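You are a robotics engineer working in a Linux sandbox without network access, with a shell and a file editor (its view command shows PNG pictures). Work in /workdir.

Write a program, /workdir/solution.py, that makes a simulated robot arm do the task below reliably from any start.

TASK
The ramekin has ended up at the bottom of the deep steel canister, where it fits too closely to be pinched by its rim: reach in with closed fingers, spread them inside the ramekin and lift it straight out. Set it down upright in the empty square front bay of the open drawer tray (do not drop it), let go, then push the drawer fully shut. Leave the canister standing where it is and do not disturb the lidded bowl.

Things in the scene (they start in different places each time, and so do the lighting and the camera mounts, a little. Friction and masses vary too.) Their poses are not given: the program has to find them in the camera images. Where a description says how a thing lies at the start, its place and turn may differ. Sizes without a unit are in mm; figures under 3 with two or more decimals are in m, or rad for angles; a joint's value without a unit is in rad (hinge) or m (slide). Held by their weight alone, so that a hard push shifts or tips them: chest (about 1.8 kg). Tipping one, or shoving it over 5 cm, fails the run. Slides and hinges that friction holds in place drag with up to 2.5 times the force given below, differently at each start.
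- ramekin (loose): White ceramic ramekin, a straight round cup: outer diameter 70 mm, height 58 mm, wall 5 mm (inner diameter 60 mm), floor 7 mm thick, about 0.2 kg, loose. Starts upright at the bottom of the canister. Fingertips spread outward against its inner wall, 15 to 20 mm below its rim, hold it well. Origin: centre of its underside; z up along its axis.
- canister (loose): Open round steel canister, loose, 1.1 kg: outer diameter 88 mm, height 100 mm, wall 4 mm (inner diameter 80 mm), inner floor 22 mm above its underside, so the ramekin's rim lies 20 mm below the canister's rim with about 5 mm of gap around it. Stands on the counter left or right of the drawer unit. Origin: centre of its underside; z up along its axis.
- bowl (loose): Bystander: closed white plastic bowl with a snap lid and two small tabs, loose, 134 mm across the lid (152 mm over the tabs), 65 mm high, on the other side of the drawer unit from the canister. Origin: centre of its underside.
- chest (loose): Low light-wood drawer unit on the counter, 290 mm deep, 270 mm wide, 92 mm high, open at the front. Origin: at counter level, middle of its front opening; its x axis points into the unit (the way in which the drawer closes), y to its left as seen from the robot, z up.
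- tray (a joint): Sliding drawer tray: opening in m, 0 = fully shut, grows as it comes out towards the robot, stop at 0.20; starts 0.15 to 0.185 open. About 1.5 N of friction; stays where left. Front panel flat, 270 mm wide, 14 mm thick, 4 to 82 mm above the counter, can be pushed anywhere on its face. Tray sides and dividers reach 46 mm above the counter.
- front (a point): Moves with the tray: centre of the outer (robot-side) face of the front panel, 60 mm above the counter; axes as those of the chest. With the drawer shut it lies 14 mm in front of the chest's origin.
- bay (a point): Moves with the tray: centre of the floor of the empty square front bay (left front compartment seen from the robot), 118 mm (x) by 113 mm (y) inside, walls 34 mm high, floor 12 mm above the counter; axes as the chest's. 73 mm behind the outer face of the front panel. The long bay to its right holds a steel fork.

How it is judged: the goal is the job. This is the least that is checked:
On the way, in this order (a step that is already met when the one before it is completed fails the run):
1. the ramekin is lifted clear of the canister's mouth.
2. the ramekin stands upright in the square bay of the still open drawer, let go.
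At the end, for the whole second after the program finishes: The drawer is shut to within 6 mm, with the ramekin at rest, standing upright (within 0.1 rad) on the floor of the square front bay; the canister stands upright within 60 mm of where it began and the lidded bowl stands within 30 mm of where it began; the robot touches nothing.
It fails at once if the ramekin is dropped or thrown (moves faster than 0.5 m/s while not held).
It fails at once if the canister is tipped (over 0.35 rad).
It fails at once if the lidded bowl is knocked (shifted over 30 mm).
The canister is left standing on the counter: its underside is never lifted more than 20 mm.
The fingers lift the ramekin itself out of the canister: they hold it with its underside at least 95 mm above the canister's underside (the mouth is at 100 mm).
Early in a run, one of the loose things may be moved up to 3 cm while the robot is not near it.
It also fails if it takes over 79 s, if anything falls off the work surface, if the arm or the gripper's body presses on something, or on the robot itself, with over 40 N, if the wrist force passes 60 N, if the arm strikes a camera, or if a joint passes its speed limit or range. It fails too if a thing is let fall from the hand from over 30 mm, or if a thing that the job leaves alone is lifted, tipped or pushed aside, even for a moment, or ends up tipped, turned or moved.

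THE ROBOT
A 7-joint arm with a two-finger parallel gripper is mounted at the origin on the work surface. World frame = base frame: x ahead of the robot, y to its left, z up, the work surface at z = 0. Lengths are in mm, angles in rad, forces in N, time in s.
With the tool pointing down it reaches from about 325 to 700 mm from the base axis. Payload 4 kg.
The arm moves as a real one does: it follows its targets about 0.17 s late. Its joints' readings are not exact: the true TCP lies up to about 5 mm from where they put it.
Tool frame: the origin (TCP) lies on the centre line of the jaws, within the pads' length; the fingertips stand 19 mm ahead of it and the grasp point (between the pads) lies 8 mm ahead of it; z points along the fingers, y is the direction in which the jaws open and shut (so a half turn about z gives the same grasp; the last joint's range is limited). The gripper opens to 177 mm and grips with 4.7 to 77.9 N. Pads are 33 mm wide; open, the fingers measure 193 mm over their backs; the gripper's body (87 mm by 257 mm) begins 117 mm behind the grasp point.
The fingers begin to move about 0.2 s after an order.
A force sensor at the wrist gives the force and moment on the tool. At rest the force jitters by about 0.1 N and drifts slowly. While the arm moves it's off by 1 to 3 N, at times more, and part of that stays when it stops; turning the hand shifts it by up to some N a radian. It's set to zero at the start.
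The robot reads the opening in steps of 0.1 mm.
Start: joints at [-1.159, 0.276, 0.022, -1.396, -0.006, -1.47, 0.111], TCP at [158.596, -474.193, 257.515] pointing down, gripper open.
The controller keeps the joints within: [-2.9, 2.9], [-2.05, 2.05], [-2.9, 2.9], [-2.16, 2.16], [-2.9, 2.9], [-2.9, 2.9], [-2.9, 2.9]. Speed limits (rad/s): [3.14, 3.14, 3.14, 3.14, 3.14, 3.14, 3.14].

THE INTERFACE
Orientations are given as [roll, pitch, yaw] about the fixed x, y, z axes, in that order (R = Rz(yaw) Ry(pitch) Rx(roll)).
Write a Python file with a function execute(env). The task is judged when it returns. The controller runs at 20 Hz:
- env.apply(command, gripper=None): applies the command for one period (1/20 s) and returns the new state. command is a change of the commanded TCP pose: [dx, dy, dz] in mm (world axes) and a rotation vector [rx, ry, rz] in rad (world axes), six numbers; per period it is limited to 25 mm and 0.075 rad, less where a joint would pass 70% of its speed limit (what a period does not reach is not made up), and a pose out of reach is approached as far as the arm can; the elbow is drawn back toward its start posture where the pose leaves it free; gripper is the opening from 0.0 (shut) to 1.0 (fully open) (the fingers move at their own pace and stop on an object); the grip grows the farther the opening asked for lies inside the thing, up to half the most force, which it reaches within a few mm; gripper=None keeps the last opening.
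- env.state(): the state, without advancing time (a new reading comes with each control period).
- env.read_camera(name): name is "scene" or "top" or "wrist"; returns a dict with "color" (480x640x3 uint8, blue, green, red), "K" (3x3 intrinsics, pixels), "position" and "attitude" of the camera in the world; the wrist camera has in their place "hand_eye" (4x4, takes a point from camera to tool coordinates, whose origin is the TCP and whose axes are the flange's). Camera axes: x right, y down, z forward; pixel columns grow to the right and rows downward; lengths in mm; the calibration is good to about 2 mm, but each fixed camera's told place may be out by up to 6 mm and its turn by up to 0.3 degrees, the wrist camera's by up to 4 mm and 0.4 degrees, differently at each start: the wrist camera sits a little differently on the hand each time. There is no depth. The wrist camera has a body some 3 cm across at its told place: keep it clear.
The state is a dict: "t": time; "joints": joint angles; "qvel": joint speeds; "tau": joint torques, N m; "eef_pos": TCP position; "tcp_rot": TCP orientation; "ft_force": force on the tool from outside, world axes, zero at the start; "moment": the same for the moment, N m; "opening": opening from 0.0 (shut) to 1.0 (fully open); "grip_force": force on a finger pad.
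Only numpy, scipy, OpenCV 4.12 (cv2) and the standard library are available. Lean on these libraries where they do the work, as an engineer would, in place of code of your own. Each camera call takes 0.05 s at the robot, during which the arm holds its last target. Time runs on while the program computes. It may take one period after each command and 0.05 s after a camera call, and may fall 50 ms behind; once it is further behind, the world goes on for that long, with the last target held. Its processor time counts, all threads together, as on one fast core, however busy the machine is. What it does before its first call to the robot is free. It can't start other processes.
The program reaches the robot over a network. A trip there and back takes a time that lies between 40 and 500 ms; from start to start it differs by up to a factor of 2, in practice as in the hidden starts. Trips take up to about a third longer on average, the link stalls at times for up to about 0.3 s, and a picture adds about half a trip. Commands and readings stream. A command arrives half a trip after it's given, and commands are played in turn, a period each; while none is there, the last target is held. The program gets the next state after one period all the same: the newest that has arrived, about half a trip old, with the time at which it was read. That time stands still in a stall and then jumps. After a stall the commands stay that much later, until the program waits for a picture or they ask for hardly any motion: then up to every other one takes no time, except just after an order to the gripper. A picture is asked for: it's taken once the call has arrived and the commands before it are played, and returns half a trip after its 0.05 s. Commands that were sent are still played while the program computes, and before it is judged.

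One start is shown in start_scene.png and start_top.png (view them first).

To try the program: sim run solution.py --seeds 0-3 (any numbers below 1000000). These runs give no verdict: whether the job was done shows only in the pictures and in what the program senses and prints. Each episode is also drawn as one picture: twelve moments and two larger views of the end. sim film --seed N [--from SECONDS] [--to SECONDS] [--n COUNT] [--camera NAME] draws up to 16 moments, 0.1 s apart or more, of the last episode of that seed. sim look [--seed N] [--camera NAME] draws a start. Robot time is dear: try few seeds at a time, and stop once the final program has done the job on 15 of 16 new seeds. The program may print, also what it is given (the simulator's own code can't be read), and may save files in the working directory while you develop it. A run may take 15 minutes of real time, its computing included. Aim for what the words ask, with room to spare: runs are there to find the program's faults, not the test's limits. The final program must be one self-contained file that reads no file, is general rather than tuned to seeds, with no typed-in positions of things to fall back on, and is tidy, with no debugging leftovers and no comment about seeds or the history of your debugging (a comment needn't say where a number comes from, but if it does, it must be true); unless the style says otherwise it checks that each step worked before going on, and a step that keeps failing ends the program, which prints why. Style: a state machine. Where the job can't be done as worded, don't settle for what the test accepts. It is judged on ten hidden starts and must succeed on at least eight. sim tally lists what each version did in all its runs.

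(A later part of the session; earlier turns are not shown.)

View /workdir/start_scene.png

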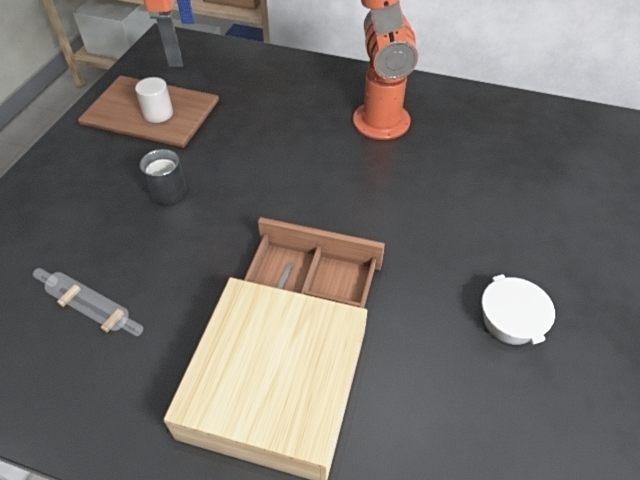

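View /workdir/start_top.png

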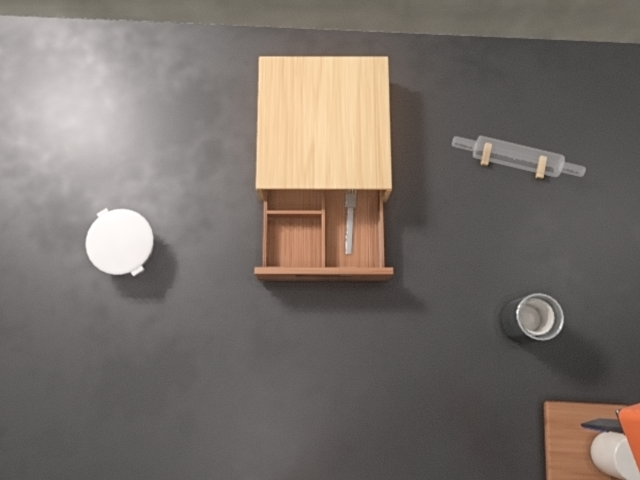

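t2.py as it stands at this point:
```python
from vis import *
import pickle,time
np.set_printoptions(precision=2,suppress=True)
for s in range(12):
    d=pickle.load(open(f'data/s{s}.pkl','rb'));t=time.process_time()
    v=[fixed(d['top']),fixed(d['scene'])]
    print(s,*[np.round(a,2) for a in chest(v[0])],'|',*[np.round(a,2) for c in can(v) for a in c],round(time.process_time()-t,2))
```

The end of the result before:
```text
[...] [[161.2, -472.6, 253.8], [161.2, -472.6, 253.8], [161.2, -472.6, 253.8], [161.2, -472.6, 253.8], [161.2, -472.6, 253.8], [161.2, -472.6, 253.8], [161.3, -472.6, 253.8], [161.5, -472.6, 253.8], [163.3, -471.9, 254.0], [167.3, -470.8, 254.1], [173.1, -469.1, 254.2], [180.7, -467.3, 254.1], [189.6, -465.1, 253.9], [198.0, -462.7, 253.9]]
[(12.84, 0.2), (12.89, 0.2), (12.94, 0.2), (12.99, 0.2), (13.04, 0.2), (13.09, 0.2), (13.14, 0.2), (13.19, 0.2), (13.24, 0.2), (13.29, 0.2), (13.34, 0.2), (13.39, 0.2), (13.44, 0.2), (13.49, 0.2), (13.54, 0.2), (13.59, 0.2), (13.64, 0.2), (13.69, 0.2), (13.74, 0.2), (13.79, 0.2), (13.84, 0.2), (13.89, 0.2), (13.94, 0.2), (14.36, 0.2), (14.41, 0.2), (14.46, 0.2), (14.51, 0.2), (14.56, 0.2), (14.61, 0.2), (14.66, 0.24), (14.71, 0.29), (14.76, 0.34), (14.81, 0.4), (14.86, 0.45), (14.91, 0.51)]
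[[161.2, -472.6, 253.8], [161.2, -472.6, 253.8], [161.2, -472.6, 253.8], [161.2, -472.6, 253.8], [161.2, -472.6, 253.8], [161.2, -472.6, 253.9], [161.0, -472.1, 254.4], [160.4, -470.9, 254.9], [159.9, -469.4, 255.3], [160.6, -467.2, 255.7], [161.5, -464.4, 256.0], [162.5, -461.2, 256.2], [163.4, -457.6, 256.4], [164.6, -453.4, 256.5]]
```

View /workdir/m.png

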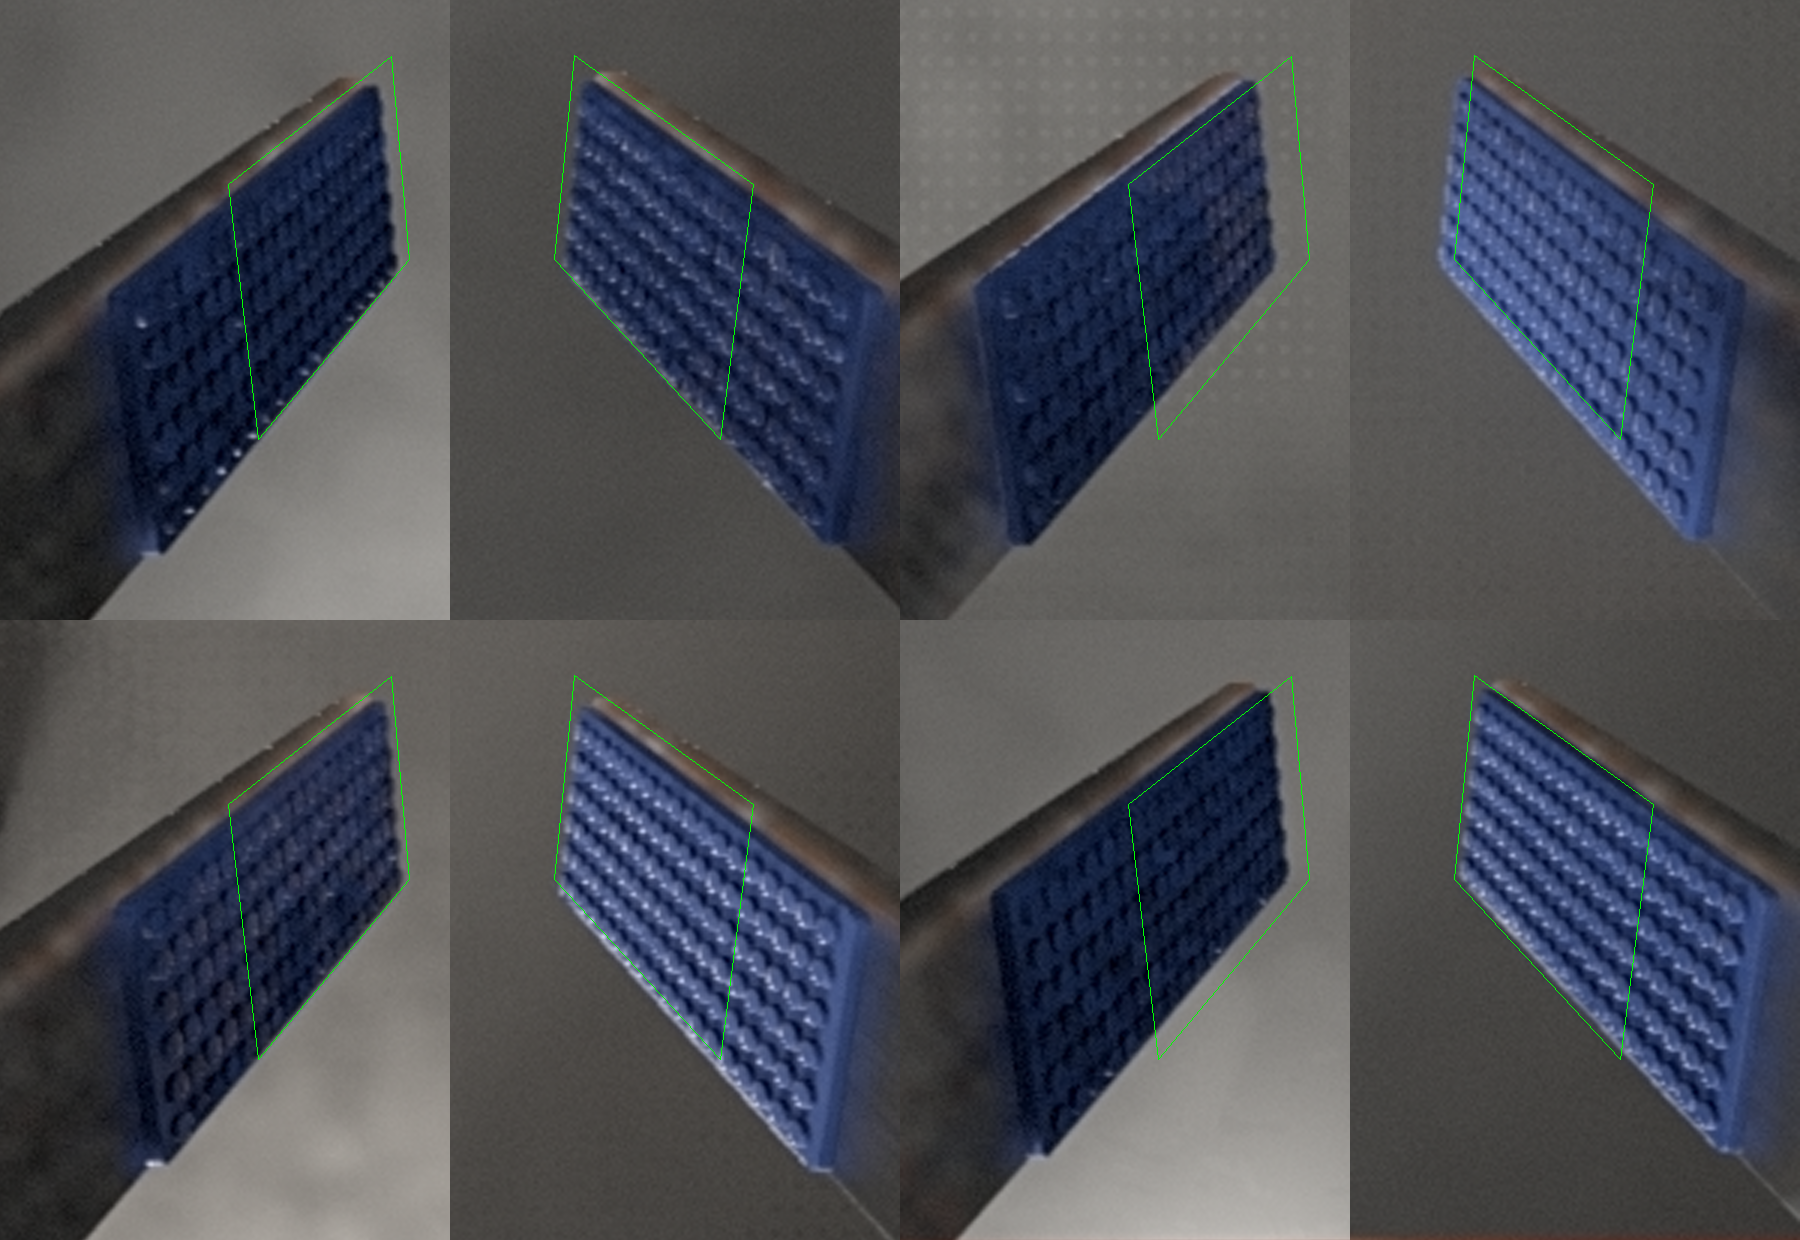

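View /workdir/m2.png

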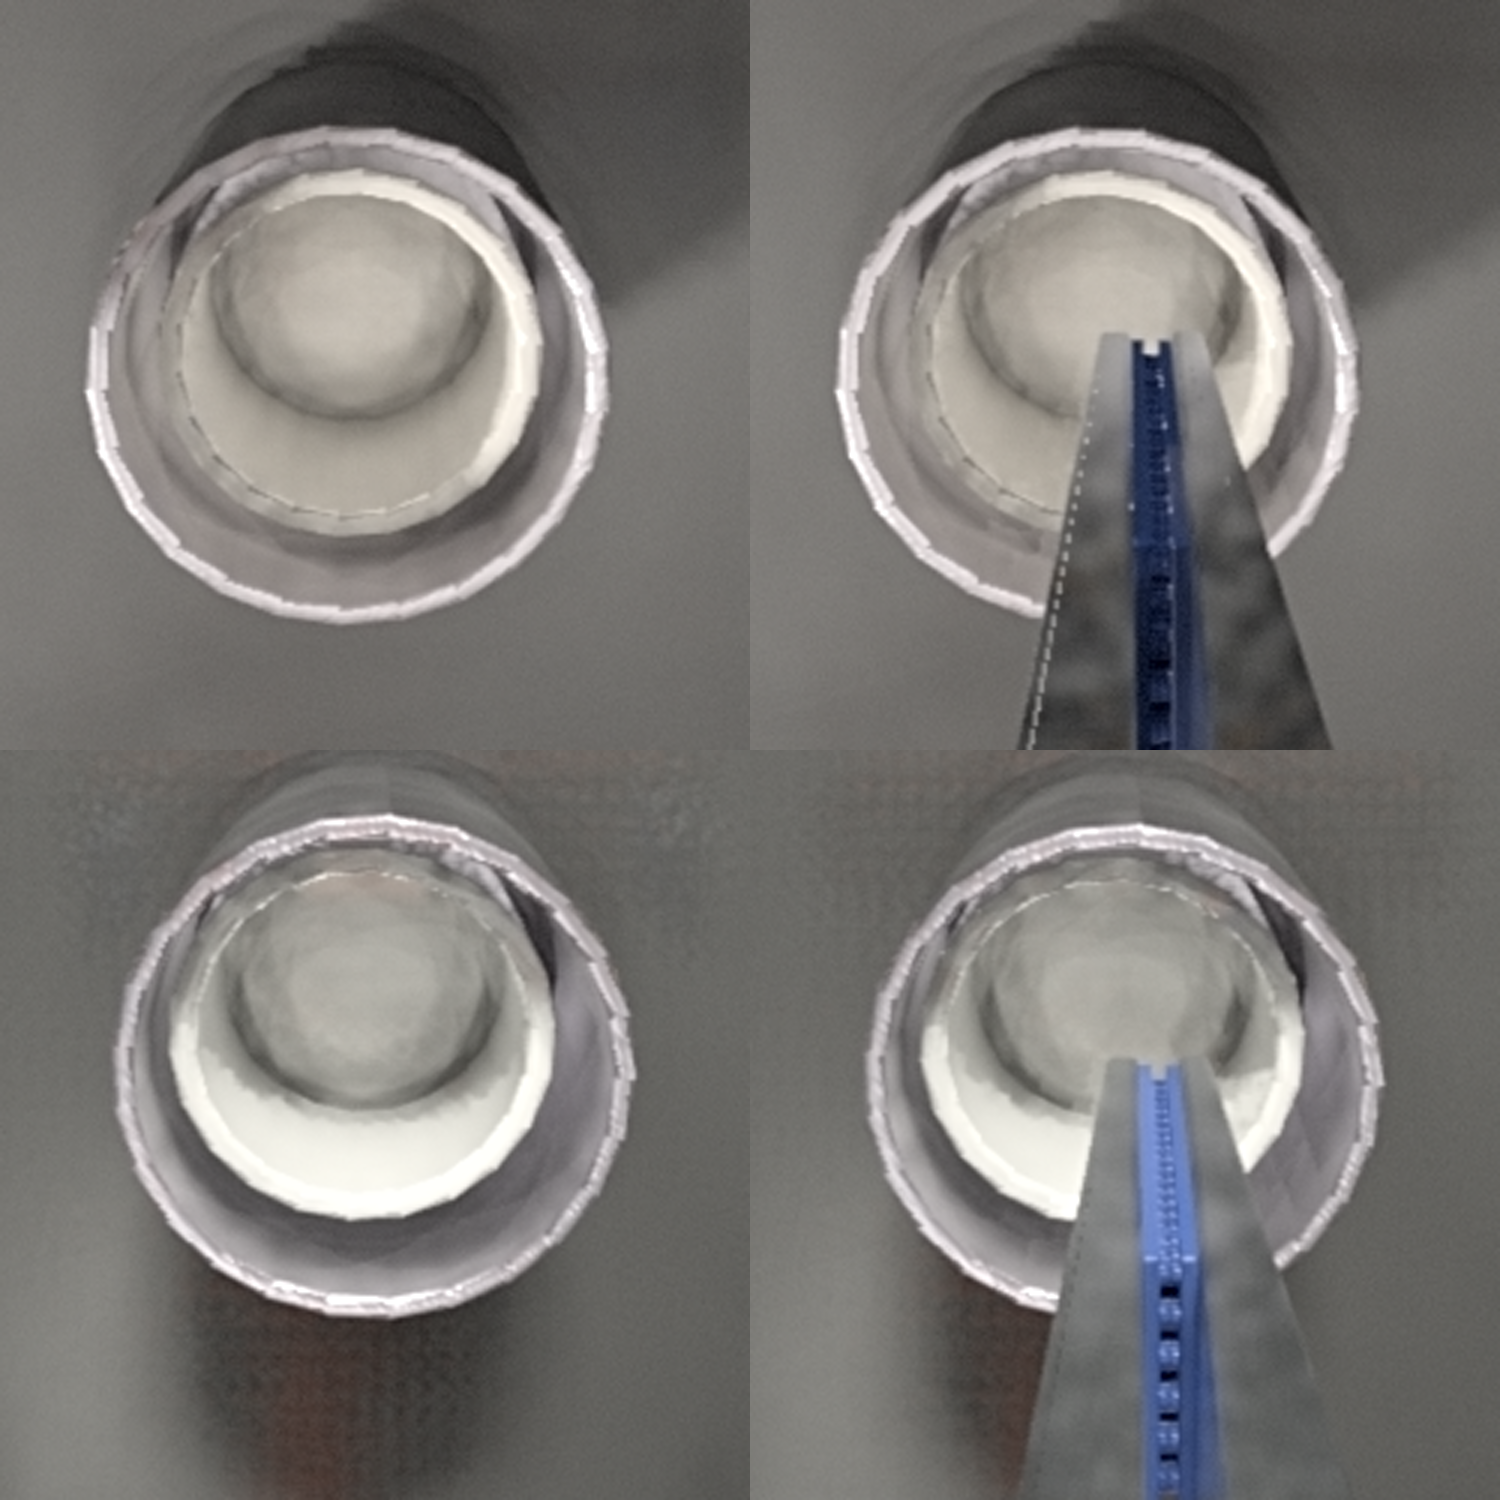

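```bash
cd /workdir; cat > solution.py <<'E'
"""Lift the ramekin out of the canister from inside, stand it in the drawer's square bay, shut the drawer.

The fixed cameras give rough places, the wrist camera gives exact ones, and the force
sensor ends the moves that make contact. Units: mm, rad, N, s.
"""
from collections import Counter, namedtuple
from enum import Enum, auto

import cv2
import numpy as np
from scipy.ndimage import gaussian_filter1d
from scipy.optimize import least_squares
from scipy.spatial.transform import Rotation

# Things
CANISTER_RADIUS, CANISTER_HEIGHT = 44.0, 100.0
RAMEKIN_RADIUS, RAMEKIN_HEIGHT = 35.0, 58.0
RAMEKIN_RECESS, RAMEKIN_GAP = 20.0, 5.0      # below and inside the canister's rim
CHEST_DEPTH, CHEST_WIDTH, CHEST_HEIGHT = 290.0, 270.0, 92.0
PANEL_THICKNESS, PANEL_BOTTOM, PANEL_TOP = 14.0, 4.0, 82.0
TRAY_HALF_WIDTH, TRAY_TOP, TRAY_TRAVEL = 123.0, 46.0, 200.0
BAY_FLOOR = np.array([73.0, 60.0, 12.0])     # from the panel's outer face, at counter level

# Robot
PERIOD = 0.05
STROKE = 177.0
FINGERTIP = 19.0                             # ahead of the TCP
FINGER_HALF_WIDTH = 15.0                     # where a finger meets the panel's top edge

# Plan
TRAVEL_HEIGHT, LOOK_HEIGHT, PUSH_HEIGHT = 210.0, 145.0, 72.0
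GRIP_DEPTH = 18.0                            # fingertips below the ramekin's rim
SPREAD_OPENING, LOOSE_OPENING = 48.0, 10.0
HOLDING_OPENINGS = (27.0, 43.0)
CREEP_SPEED = 4.0
BUMP_FORCE = 15.0
SHUT_TOLERANCE = 2.5
ATTEMPTS = 3

# Weights of blue, green and red that make a thing stand out from what is around it
BRIGHT = np.array([1.0, 1.0, 1.0]) / 3
BLUE = np.array([1.0, 0.0, -1.0])
YELLOW = np.array([-1.0, 1.0, 0.0])
BROWN = np.array([0.0, -1.0, 1.0])

UP = np.array([0.0, 0.0, 1.0])


class StepFailed(Exception):
    """A step's check did not pass."""


def require(condition, reason):
    if not condition:
        raise StepFailed(reason)


def rot_z(yaw):
    return Rotation.from_euler("z", yaw).as_matrix()


def at_height(point, z):
    return np.array([point[0], point[1], z])


def bearing(point):
    return np.arctan2(point[1], point[0])


class Drawer(namedtuple("Drawer", "x y z yaw opening")):
    """The chest's pose and the tray's opening."""

    @property
    def inward(self):
        return rot_z(self.yaw)[:, 0]

    def on_chest(self, points):
        return np.asarray(points) @ rot_z(self.yaw).T + self[:3]

    def on_tray(self, points):
        """World points for points given from the panel's outer face, at counter level."""
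        return self.on_chest(points) - (self.opening + PANEL_THICKNESS) * self.inward


# ---------------------------------------------------------------- vision

class View:
    """A picture with its camera's pose; `usable` marks the pixels that the hand leaves free."""

    def __init__(self, shot, rotation, position):
        self.image = shot["color"].astype(np.float32)
        self.K = np.asarray(shot["K"])
        self.rotation, self.position = rotation, np.asarray(position)
        self.usable = np.ones(self.image.shape[:2], np.uint8)

    def project(self, points):
        rays = (points - self.position) @ self.rotation @ self.K.T
        return rays[..., :2] / rays[..., 2:]

    def hide(self, points):
        hull = cv2.convexHull(self.project(np.reshape(points, (-1, 3))).astype(np.int32))
        cv2.fillConvexPoly(self.usable, hull, 0)

    def plan(self, centre, extent, step, yaw=0.0):
        """The level plane through `centre` as a picture, and the matrix from its pixels to the world."""
        axes = rot_z(yaw)[:, :2]
        to_world = np.column_stack([axes * step, centre - axes @ extent / 2])
        warp = self.K @ self.rotation.T @ (to_world - np.outer(self.position, UP))
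        size = tuple(int(length / step) for length in extent)
        image = cv2.warpPerspective(self.image, warp, size, borderMode=cv2.BORDER_REPLICATE,
                                    flags=cv2.INTER_LINEAR | cv2.WARP_INVERSE_MAP)
        return image, to_world


def polyline(*corners, spacing=3.0):
    """An outline as short segments. Outlines run anticlockwise as the camera sees them."""
    sides = [np.linspace(a, b, int(np.linalg.norm(np.subtract(b, a)) / spacing) + 2)
             for a, b in zip(corners, corners[1:])]
    return np.concatenate([np.stack([side[:-1], side[1:]], axis=1) for side in sides])


def circle(radius):
    angles = np.linspace(0, 2 * np.pi, 97)
    points = radius * np.column_stack([np.cos(angles), np.sin(angles), 0 * angles])
    return np.stack([points[:-1], points[1:]], axis=1)


def find_edges(view, outline, tint, reach):
    """Where `tint` falls most steeply outward across each segment: pixels, normals, and which count."""
    ends = view.project(outline)
    middles, along = ends.mean(axis=1), ends[:, 1] - ends[:, 0]
    normals = along[:, ::-1] * [-1, 1] / np.linalg.norm(along, axis=1, keepdims=True)
    offsets, step = np.linspace(-reach, reach, 8 * reach + 1, retstep=True)
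    grid = (middles[:, None] + offsets[:, None] * normals[:, None]).astype(np.float32)
    profiles = cv2.remap(view.image, grid, None, cv2.INTER_LINEAR) @ tint
    falls = -gaussian_filter1d(profiles, 1 / step, order=1, mode="nearest") / step
    visible = cv2.remap(view.usable, grid, None, cv2.INTER_NEAREST).all(axis=1)
    edges = middles + offsets[falls.argmax(axis=1), None] * normals
    return edges, normals, visible, visible & (falls.max(axis=1) > 1.5)


def fit_outlines(view, model, tints, guess, reaches):
    """Fit the outlines `model(params)` to the picture's edges, searching ever fewer pixels around them.

    Returns the parameters and the share of the visible outline that lies on an edge.
    """
    params = np.array(guess, float)
    for reach in reaches:
        parts = [find_edges(view, outline, tint, reach) for outline, tint in zip(model(params), tints)]
        edges, normals, visible, found = map(np.concatenate, zip(*parts))
        if found.sum() < 20:
            return params, 0.0

        def misses(trial):
            middles = view.project(np.concatenate(model(trial))).mean(axis=1)
            return ((middles - edges) * normals).sum(axis=1)[found]

        fit = least_squares(misses, params, loss="cauchy", f_scale=reach / 6, x_scale="jac", max_nfev=30)
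        params = fit.x
    return params, np.sum(np.abs(fit.fun) < 1.5) / visible.sum()


def ring_scores(view, centre, extent, radius, step=2.0):
    """For each place on a level plane, how well (at most 1) it is the centre of a bright round outline."""
    image, to_world = view.plan(centre, extent, step)
    grey = cv2.GaussianBlur(image.mean(axis=2), (0, 0), 0.8)
    slope_y, slope_x = np.gradient(grey)
    strength = np.hypot(slope_x, slope_y) + 4
    half = int(radius / step) + 3
    y, x = np.mgrid[-half:half + 1, -half:half + 1]
    distance = np.maximum(np.hypot(x, y), 1)
    ring = np.exp(-(distance - radius / step) ** 2)
    ring /= -ring.sum() * distance
    scores = cv2.filter2D(slope_x / strength, -1, ring * x) + cv2.filter2D(slope_y / strength, -1, ring * y)
    return scores, to_world


def peak(scores, to_world):
    _, score, _, pixel = cv2.minMaxLoc(scores)
    return score, to_world @ [*pixel, 1]


def spot_canister(top, scene):
    """The rough centre of the canister's mouth: the ring on which both fixed cameras agree."""
    workspace = np.array([400.0, 0.0, CANISTER_HEIGHT]), (800, 1500)
    from_top, to_world = ring_scores(top, *workspace, CANISTER_RADIUS)
    from_scene, _ = ring_scores(scene, *workspace, CANISTER_RADIUS)
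    score, mouth = peak(from_top + cv2.dilate(from_scene, np.ones((17, 17))), to_world)
    require(score > 1.0, "the fixed cameras do not show the canister")
    return mouth


def woodiness(image):
    blue, _, red = cv2.split(image)
    return np.clip(((red - blue) / (red + 20) - 0.08) / 0.08, 0, 1)


def spot_drawer(top):
    """The drawer unit, roughly: a bright wooden rectangle with more wood sticking out in front."""
    step = 5.0
    lid = np.pad(np.ones((int(CHEST_WIDTH / step) + 1, int(CHEST_DEPTH / step) + 1)), 6)
    kernel = np.where(lid, 1 / lid.sum(), -1 / (1 - lid).sum())
    matches = []
    for yaw in np.arange(-0.6, 0.61, 0.025):
        image, to_world = top.plan(np.array([750.0, 0.0, CHEST_HEIGHT]), (1000, 1200), step, yaw)
        matches.append((*peak(cv2.filter2D(woodiness(image) * image[..., 1], -1, kernel), to_world), yaw))
    contrast, centre, yaw = max(matches, key=lambda match: match[0])
    require(contrast > 50, "the top camera does not show the chest")
    shut = Drawer(*at_height(centre - rot_z(yaw)[:, 0] * CHEST_DEPTH / 2, 0.0), yaw, 0.0)

    length = TRAY_TRAVEL + 30
    strip, _ = top.plan(shut.on_tray([-length / 2, 0, PANEL_BOTTOM]), (length, 200), 1.0, yaw)
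    wooden = woodiness(strip).mean(axis=0) > 0.7
    require(wooden.any() and not wooden[0], "the top camera does not show the open tray")
    return shut._replace(opening=length - wooden.argmax())


def measure_rim(view, near, radius, name):
    """The centre of a level round rim that lies within a few cm of `near`."""
    _, guess = peak(*ring_scores(view, near, (220, 220), radius))
    rim = circle(radius)
    centre, support = fit_outlines(view, lambda at: [rim + at], [BRIGHT], guess, (9, 5, 4))
    require(support > 0.5 and abs(centre[2] - near[2]) < 15, f"the wrist camera does not show the {name}'s rim")
    return centre


def measure_nested_ramekin(view, mouth):
    """The centre of the ramekin's rim in the canister; on the canister's axis if shade hides the rim."""
    centred = mouth - RAMEKIN_RECESS * UP
    rim = circle(RAMEKIN_RADIUS) + centred
    shift, support = fit_outlines(view, lambda xy: [rim + [*xy, 0]], [BRIGHT], [0, 0], (8, 5, 3))
    return centred + [*shift, 0] if support > 0.5 and np.linalg.norm(shift) < RAMEKIN_GAP else centred


def measure_drawer(view, guess):
    """Refine `guess` in a wrist picture taken from behind the panel's outer face."""
    side, wall = CHEST_WIDTH / 2, TRAY_HALF_WIDTH
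    chest = polyline([80, side, 0], [0, side, 0], [0, -side, 0], [80, -side, 0]) + CHEST_HEIGHT * UP
    tray = polyline([PANEL_THICKNESS, side, 0], [0, side, 0],
                    [0, -side, 0], [PANEL_THICKNESS, -side, 0]) + PANEL_TOP * UP
    if guess.opening > 100:
        walls = [polyline([100, wall, 0], [25, wall, 0]), polyline([25, -wall, 0], [100, -wall, 0])]
        tray = np.concatenate([tray, np.concatenate(walls) + TRAY_TOP * UP])

    def model(params):
        return [Drawer(*params).on_chest(chest), Drawer(*params).on_tray(tray)]

    params, support = fit_outlines(view, model, [YELLOW, BROWN], guess, (32, 16, 8, 4))
    drawer = Drawer(*params)
    require(support > 0.6 and abs(drawer.z) < 15, "the wrist camera does not show the drawer's edges")
    return drawer


def measure_pad_shift(view):
    """How far the fully open pads seem to lie from their true place, in a view posed in the tool frame."""
    face, back, root = STROKE / 2 + 1, STROKE / 2 + 3, -60.0
    pad = np.concatenate([polyline([16, back, root], [14, back, FINGERTIP]),
                          polyline([12, face, FINGERTIP], [-12, face, FINGERTIP], spacing=1.0),
                          polyline([-14, face, FINGERTIP], [-16, face, root])])
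    pads = np.concatenate([pad, pad[:, ::-1] * [1, -1, 1]])
    shift, support = fit_outlines(view, lambda by: [pads + by], [BLUE], np.zeros(3), (20, 10, 4))
    require(support > 0.5 and np.linalg.norm(shift) < 12, "the wrist camera does not show the finger pads")
    return shift


# ---------------------------------------------------------------- robot

class Robot:
    """Smooth, force-guarded moves with the tool pointing down, and posed pictures."""

    def __init__(self, env):
        self.env = env
        self.state = env.state()
        self.target, self.target_rotation = self.position, self.rotation
        self.camera_shift = None

    @property
    def position(self):
        return np.array(self.state["eef_pos"])

    @property
    def rotation(self):
        return Rotation.from_euler("xyz", self.state["tcp_rot"])

    @property
    def force(self):
        return np.array(self.state["ft_force"])

    @property
    def opening(self):
        return self.state["opening"] * STROKE

    def step(self, shift=(0, 0, 0), turn=(0, 0, 0), opening=None):
        self.state = self.env.apply(np.r_[shift, turn].astype(float), None if opening is None else opening / STROKE)
        self.target = self.target + shift
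        self.target_rotation = Rotation.from_rotvec(turn) * self.target_rotation

    def settle(self, seconds=0.55):
        """Hold still until the readings are `seconds` newer and show the arm at rest."""
        start = self.state["t"]
        for _ in range(int(2.5 / PERIOD)):
            self.step()
            if self.state["t"] - start > seconds and np.abs(self.state["qvel"])[1::2].max() < 0.03:
                break

    def sync(self):
        """Count further moves from the pose that is read. Only for an arm at rest that touches nothing."""
        self.target, self.target_rotation = self.position, self.rotation

    def follow(self, path, seconds, yaw, force_limit):
        """Ease along path(0..1), turning to `yaw`; stop and fail if the force changes by `force_limit`."""
        turn = np.zeros(3)
        if yaw is not None:
            turn = (Rotation.from_euler("xyz", [np.pi, 0, yaw]) * self.target_rotation.inv()).as_rotvec()
        count = int(max(seconds, np.linalg.norm(turn) / 0.7, 0.4) / PERIOD)
        shares = (1 - np.cos(np.linspace(0, np.pi, count + 1))) / 2
        free = self.force
        for before, share in zip(shares, shares[1:]):
            self.step(path(share) - self.target, turn * (share - before))
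            load = np.linalg.norm(self.force - free)
            require(load < force_limit, f"the hand met an unexpected force of {load:.0f} N")
        self.settle()

    def move(self, goal, speed=120.0, yaw=None, force_limit=BUMP_FORCE):
        """Move in a straight line."""
        start, way = self.target, goal - self.target
        self.follow(lambda share: start + share * way, np.linalg.norm(way) / speed, yaw, force_limit)

    def swing(self, goal, yaw, speed):
        """Move in an arc about the base, which keeps a long move within reach."""
        start, end = (np.array([np.hypot(*p[:2]), bearing(p), p[2]]) for p in (self.target, goal))

        def path(share):
            radius, angle, z = start + share * (end - start)
            return rot_z(angle) @ [radius, 0, z]

        self.follow(path, np.linalg.norm(goal - self.target) / speed, yaw, BUMP_FORCE)

    def rise(self, speed=100.0):
        """Go straight up to the travel height, also out of a contact."""
        limit = BUMP_FORCE + np.linalg.norm(self.force) * 2
        self.move(at_height(self.target, TRAVEL_HEIGHT), speed, force_limit=limit)

    def creep(self, direction, distance, resistance):
        """Advance slowly until the opposing force has grown by `resistance`; tell whether it did."""
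        free = self.force
        steps = int(distance / CREEP_SPEED / PERIOD)
        for speed in [CREEP_SPEED] * steps + [0.0] * int(0.5 / PERIOD):
            self.step(direction * speed * PERIOD)
            if (free - self.force) @ direction > resistance:
                return True
        return False

    def set_fingers(self, opening, seconds):
        for between in np.linspace(self.opening, opening, int(seconds / PERIOD) + 1)[1:]:
            self.step(opening=between)
        self.settle(0.7)

    def fixed_view(self, name):
        shot = self.env.read_camera(name)
        return View(shot, Rotation.from_euler("xyz", shot["attitude"]).as_matrix(), shot["position"])

    def calibrate_wrist_camera(self):
        shot = self.env.read_camera("wrist")
        mount = np.asarray(shot["hand_eye"])
        self.camera_shift = -measure_pad_shift(View(shot, mount[:3, :3], mount[:3, 3]))

    def wrist_view(self, holding=False):
        """A wrist picture with the hand, and the ramekin if it is held, marked as hiding the scene."""
        shot = self.env.read_camera("wrist")
        self.step()
        self.sync()
        mount, tool, tcp = np.asarray(shot["hand_eye"]), self.rotation.as_matrix(), self.position
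        view = View(shot, tool @ mount[:3, :3], tcp + tool @ (mount[:3, 3] + self.camera_shift))
        jaw = self.opening / 2
        finger = np.array([[x, jaw + y, z] for x in (-19, 19)
                           for y, z in ((-2, FINGERTIP), (10, FINGERTIP), (-2, -109), (22, -109))])
        body = np.array([[x, y, -109] for x in (-46, 46) for y in (-130, 130)])
        parts = [finger, finger * [1, -1, 1], body]
        if holding:
            rim = circle(RAMEKIN_RADIUS + 4) + (FINGERTIP - GRIP_DEPTH) * UP
            parts.append(np.concatenate([rim, rim + RAMEKIN_HEIGHT * UP]))
        for part in parts:
            view.hide(tcp + part @ tool.T)
        return view


# ---------------------------------------------------------------- state machine

class State(Enum):
    SURVEY = auto()
    ALIGN = auto()
    REACH_IN = auto()
    SPREAD = auto()
    LIFT = auto()
    CARRY = auto()
    AIM = auto()
    SET_DOWN = auto()
    LET_GO = auto()
    CHECK_PLACED = auto()
    PUSH = auto()
    CHECK_SHUT = auto()
    DONE = auto()


class Job:
    """Each state acts and then checks its result, raising StepFailed if the check does not pass."""

    def __init__(self, env):
        self.robot = Robot(env)
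        self.mouth = None       # centre of the canister's rim
        self.rim = None         # centre of the ramekin's rim in the canister
        self.hang = None        # the held ramekin's underside below the TCP
        self.drawer = None

    def run(self):
        rise, wait = self.robot.rise, self.robot.settle
        machine = {
            # state: (action, state after success, recovery, state after recovery)
            State.SURVEY: (self.survey, State.ALIGN, wait, State.SURVEY),
            State.ALIGN: (self.align, State.REACH_IN, rise, State.ALIGN),
            State.REACH_IN: (self.reach_in, State.SPREAD, rise, State.ALIGN),
            State.SPREAD: (self.spread, State.LIFT, self.let_go, State.ALIGN),
            State.LIFT: (self.lift, State.CARRY, self.put_back, State.ALIGN),
            State.CARRY: (self.carry, State.AIM, wait, State.CARRY),
            State.AIM: (self.aim, State.SET_DOWN, self.change_viewpoint, State.AIM),
            State.SET_DOWN: (self.set_down, State.LET_GO, rise, State.AIM),
            State.LET_GO: (self.let_go, State.CHECK_PLACED, wait, State.LET_GO),
            State.CHECK_PLACED: (self.check_placed, State.PUSH, self.change_viewpoint, State.CHECK_PLACED),
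            State.PUSH: (self.push, State.CHECK_SHUT, self.back_off, State.CHECK_SHUT),
            State.CHECK_SHUT: (self.check_shut, State.DONE, wait, State.PUSH),
        }
        state, failures = State.SURVEY, Counter()
        while state is not State.DONE:
            action, following, recover, retry = machine[state]
            try:
                action()
                state = following
            except StepFailed as reason:
                failures[state] += 1
                require(failures[state] < ATTEMPTS, f"{state.name} failed {ATTEMPTS} times: {reason}")
                print(f"{state.name} failed, trying again: {reason}")
                recover()
                state = retry

    # States

    def survey(self):
        robot = self.robot
        robot.calibrate_wrist_camera()
        self.mouth = spot_canister(robot.fixed_view("top"), robot.fixed_view("scene"))

    def align(self):
        """Look from high up in case the canister has moved, then from close by for accuracy."""
        robot = self.robot
        robot.step(opening=130.0)
        robot.swing(at_height(self.mouth, TRAVEL_HEIGHT), bearing(self.mouth), 220.0)
        self.mouth = measure_rim(robot.wrist_view(), self.mouth, CANISTER_RADIUS, "canister")
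        robot.move(at_height(self.mouth, LOOK_HEIGHT), 80.0, bearing(self.mouth))
        view = robot.wrist_view()
        self.mouth = measure_rim(view, self.mouth, CANISTER_RADIUS, "canister")
        self.rim = measure_nested_ramekin(view, self.mouth)

    def reach_in(self):
        robot = self.robot
        robot.set_fingers(0.0, 0.7)
        require(robot.opening < 5, "the fingers did not close")
        robot.sync()
        robot.move(self.rim + (FINGERTIP + 8) * UP, 50.0, force_limit=6.0)
        robot.sync()
        robot.move(self.grip_point, 20.0, force_limit=6.0)
        require(np.linalg.norm(robot.position - self.grip_point) < 3, "the fingers did not reach into the ramekin")

    def spread(self):
        self.robot.set_fingers(SPREAD_OPENING, 1.4)
        self.require_holding()
        self.hang = self.robot.position[2] - (self.rim[2] - RAMEKIN_HEIGHT)

    def lift(self):
        """The force limit is below the canister's weight, so the canister cannot come along."""
        robot = self.robot
        robot.move(at_height(self.mouth, robot.target[2] + 10), 15.0, force_limit=8.0)
        robot.move(at_height(self.mouth, TRAVEL_HEIGHT), 50.0, force_limit=6.0)
        self.require_holding()

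    def carry(self):
        self.drawer = spot_drawer(self.robot.fixed_view("top"))
        self.robot.swing(at_height(self.bay, TRAVEL_HEIGHT), self.drawer.yaw, 140.0)
        self.require_holding()

    def aim(self):
        self.drawer = measure_drawer(self.robot.wrist_view(holding=True), self.drawer)
        room = self.drawer.opening + PANEL_THICKNESS - BAY_FLOOR[0] - RAMEKIN_RADIUS
        require(room > 10, "the drawer is not open far enough")

    def set_down(self):
        robot, margin = self.robot, 8.0
        robot.move(at_height(self.bay, CHEST_HEIGHT + self.hang + 15), 70.0, self.drawer.yaw)
        robot.move(self.bay + (self.hang + margin) * UP, 45.0, force_limit=8.0)
        self.require_holding()
        require(robot.creep(-UP, 2 * margin, 2.5), "the ramekin did not meet the bay's floor")

    def let_go(self):
        self.robot.set_fingers(LOOSE_OPENING, 0.6)
        require(self.robot.opening < LOOSE_OPENING + 5, "the fingers did not let go")
        self.robot.rise()

    def check_placed(self):
        self.robot.set_fingers(STROKE, 0.5)
        view = self.robot.wrist_view()
        self.drawer = measure_drawer(view, self.drawer)
        expected = self.bay + RAMEKIN_HEIGHT * UP
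        error = measure_rim(view, expected, RAMEKIN_RADIUS, "ramekin") - expected
        require(np.hypot(*error[:2]) < 22 and abs(error[2]) < 10, "the ramekin does not stand in the bay")

    def push(self):
        robot, drawer, margin = self.robot, self.drawer, 8.0
        touch = drawer.on_tray([-FINGER_HALF_WIDTH, 0, PUSH_HEIGHT])
        start = touch - 20 * drawer.inward
        robot.step(opening=0.0)
        robot.move(at_height(start, LOOK_HEIGHT + 15), yaw=drawer.yaw)
        robot.move(start, 80.0)
        robot.move(touch + (drawer.opening - margin) * drawer.inward, 45.0)
        robot.creep(drawer.inward, margin + 4, 5.0)
        self.back_off()

    def check_shut(self):
        self.drawer = measure_drawer(self.robot.wrist_view(), self.drawer)
        require(self.drawer.opening < SHUT_TOLERANCE, f"the drawer is still {self.drawer.opening:.0f} mm open")

    # Helpers and recoveries

    @property
    def grip_point(self):
        return self.rim + (FINGERTIP - GRIP_DEPTH) * UP

    @property
    def bay(self):
        return self.drawer.on_tray(BAY_FLOOR)

    def require_holding(self):
        least, most = HOLDING_OPENINGS
        opening = self.robot.opening
        require(least < opening < most, f"the fingers, {opening:.0f} mm apart, do not hold the ramekin")

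    def put_back(self):
        if self.robot.opening < HOLDING_OPENINGS[1]:
            self.robot.move(self.grip_point, 25.0)
        self.let_go()

    def change_viewpoint(self):
        self.robot.move(self.robot.target + 20 * UP + 10 * self.drawer.inward)

    def back_off(self):
        """Note how far the fingers have pushed the tray, then leave the panel and rise to where it is in view."""
        robot, drawer = self.robot, self.drawer
        pushed = (robot.position - drawer.on_tray([-FINGER_HALF_WIDTH, 0, 0])) @ drawer.inward
        self.drawer = drawer._replace(opening=drawer.opening - max(pushed, 0.0))
        robot.move(robot.target - 25 * drawer.inward + 10 * UP, 60.0, force_limit=np.inf)
        robot.move(at_height(robot.target, TRAVEL_HEIGHT))


def execute(env):
    try:
        Job(env).run()
        print("Done: the ramekin is in the square bay and the drawer is shut.")
    except StepFailed as reason:
        print(f"Stopped: {reason}")
E
cat > t5.py <<'E'
import solution as S,pickle,numpy as np,cv2,time
from solution import *
np.set_printoptions(precision=2,suppress=True,linewidth=200)
of=S.fit_outlines;ims=[]
def f(view,model,t,g,r):
    p,s=of(view,model,t,g,r);print('   fit',p,round(s,2))
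    im=(view.image*(0.6+0.4*view.usable[...,None])).astype(np.uint8)
    for q in view.project(np.concatenate(model(p))).mean(1): cv2.circle(im,tuple(np.int32(q+.5)),1,(0,255,0),-1)
    ims.append(im);return p,s
S.fit_outlines=f
fx=lambda c:View(c,Rotation.from_euler('xyz',c['attitude']).as_matrix(),c['position'])
for s in range(12):
    d=pickle.load(open(f'data/s{s}.pkl','rb'));H=np.array(d['wrist']['hand_eye'])
    print(spot_canister(fx(d['top']),fx(d['scene'])),np.array(spot_drawer(fx(d['top']))),end='')
    measure_pad_shift(View(d['wrist'],H[:3,:3],H[:3,3]))
ims.clear()
for n in('283612','270034'):
    D=pickle.load(open(f'data/p{n}.pkl','rb'))
    class E:
        k='start'
        def state(s):return D['pics'][s.k][1]
        def apply(s,*a):return s.state()
        def read_camera(s,n):return D['pics'][s.k][0]
    e=E();r=Robot(e)
    for e.k in('c140','d220','start'):r.calibrate_wrist_camera()
    del ims[-3:-1]
    for e.k in('c220','c140'):
        v=r.wrist_view();m=measure_rim(v,at_height(r.position,100),44,'c')
    measure_nested_ramekin(v,m)
    for e.k in('b220','d220'):
        try:measure_drawer(r.wrist_view(),spot_drawer(fx(D['top'])))
        except StepFailed as x:print(x)
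cv2.imwrite('m.png',np.vstack([np.hstack(ims[i:i+3]) for i in (0,3,6,9)]))
E
python3 t5.py
```

View /workdir/m.png

```text
[ 484. -276.  100.] [640.2  -23.86   0.    -0.15 182.  ]   fit [-2.22 -0.25 -1.96] 0.76
[552. 384. 100.] [694.1  124.     0.     0.13 167.  ]   fit [-1.65 -3.89 -1.44] 0.82
[ 466. -264.  100.] [664.42   0.68   0.    -0.12 179.  ]   fit [-2.91 -0.31 -0.37] 0.78
[ 574. -356.  100.] [678.15  73.23   0.     0.03 157.  ]   fit [ 0.03 -1.28 -2.65] 0.85
[450. 398. 100.] [696.62 -63.84   0.    -0.12 175.  ]   fit [ 0.72 -1.1   2.12] 0.8
[466. 412. 100.] [695.82  17.73   0.    -0.05 160.  ]   fit [ 2.84 -0.16  0.66] 0.8
[440. 320. 100.] [651.91  77.48   0.    -0.02 190.  ]   fit [-0.18  0.06 -4.11] 0.82
[510. 326. 100.] [610.77  15.48   0.    -0.07 164.  ]   fit [-0.45 -1.9  -2.14] 0.85
[440. 230. 100.] [714.72   2.36   0.     0.08 184.  ]   fit [-0.91 -2.21 -2.05] 0.8
[ 464. -324.  100.] [701.01  51.47   0.     0.08 184.  ]   fit [ 0.16  0.7  -1.9 ] 0.84
[ 588. -392.  100.] [ 622.6  -117.87    0.     -0.1   173.  ]   fit [-2.2  -3.84  1.12] 0.85
[ 384. -394.  100.] [624.75  45.97   0.    -0.12 161.  ]   fit [-3.19  0.59  0.32] 0.81
   fit [ 0.07 -1.33 -2.7 ] 0.85
   fit [ 0.11 -1.2  -2.51] 0.84
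   fit [ 0.04 -1.28 -2.65] 0.85
   fit [ 574.97 -349.14   95.47] 1.0
   fit [ 574.45 -349.68   95.99] 0.96
   fit [-2.02  1.18] 0.79
   fit [ 6.78e+02  7.33e+01 -8.86e-04  2.50e-02 -3.91e+18] 0.49
the wrist camera does not show the drawer's edges
   fit [-6929.6   -150.61    -1.25     0.03 -7456.76] 1.0
   fit [ 3.15 -0.04  0.6 ] 0.76
   fit [ 2.97 -0.15  0.7 ] 0.79
   fit [ 2.83 -0.15  0.66] 0.8
   fit [462.97 416.99  94.91] 1.0
   fit [463.51 417.    94.82] 1.0
   fit [-0.9   2.07] 0.84
   fit [-6.33e+17 -1.22e+19  3.03e+17  1.27e+09 -2.61e+18] 0.08
the wrist camera does not show the drawer's edges
   fit [  -2276.05    -141.51     421.84      -0.05 -629451.92] 0.0
the wrist camera does not show the drawer's edges
/workdir/solution.py:132: RuntimeWarning: invalid value encountered in divide
  normals = along[:, ::-1] * [-1, 1] / np.linalg.norm(along, axis=1, keepdims=True)
```

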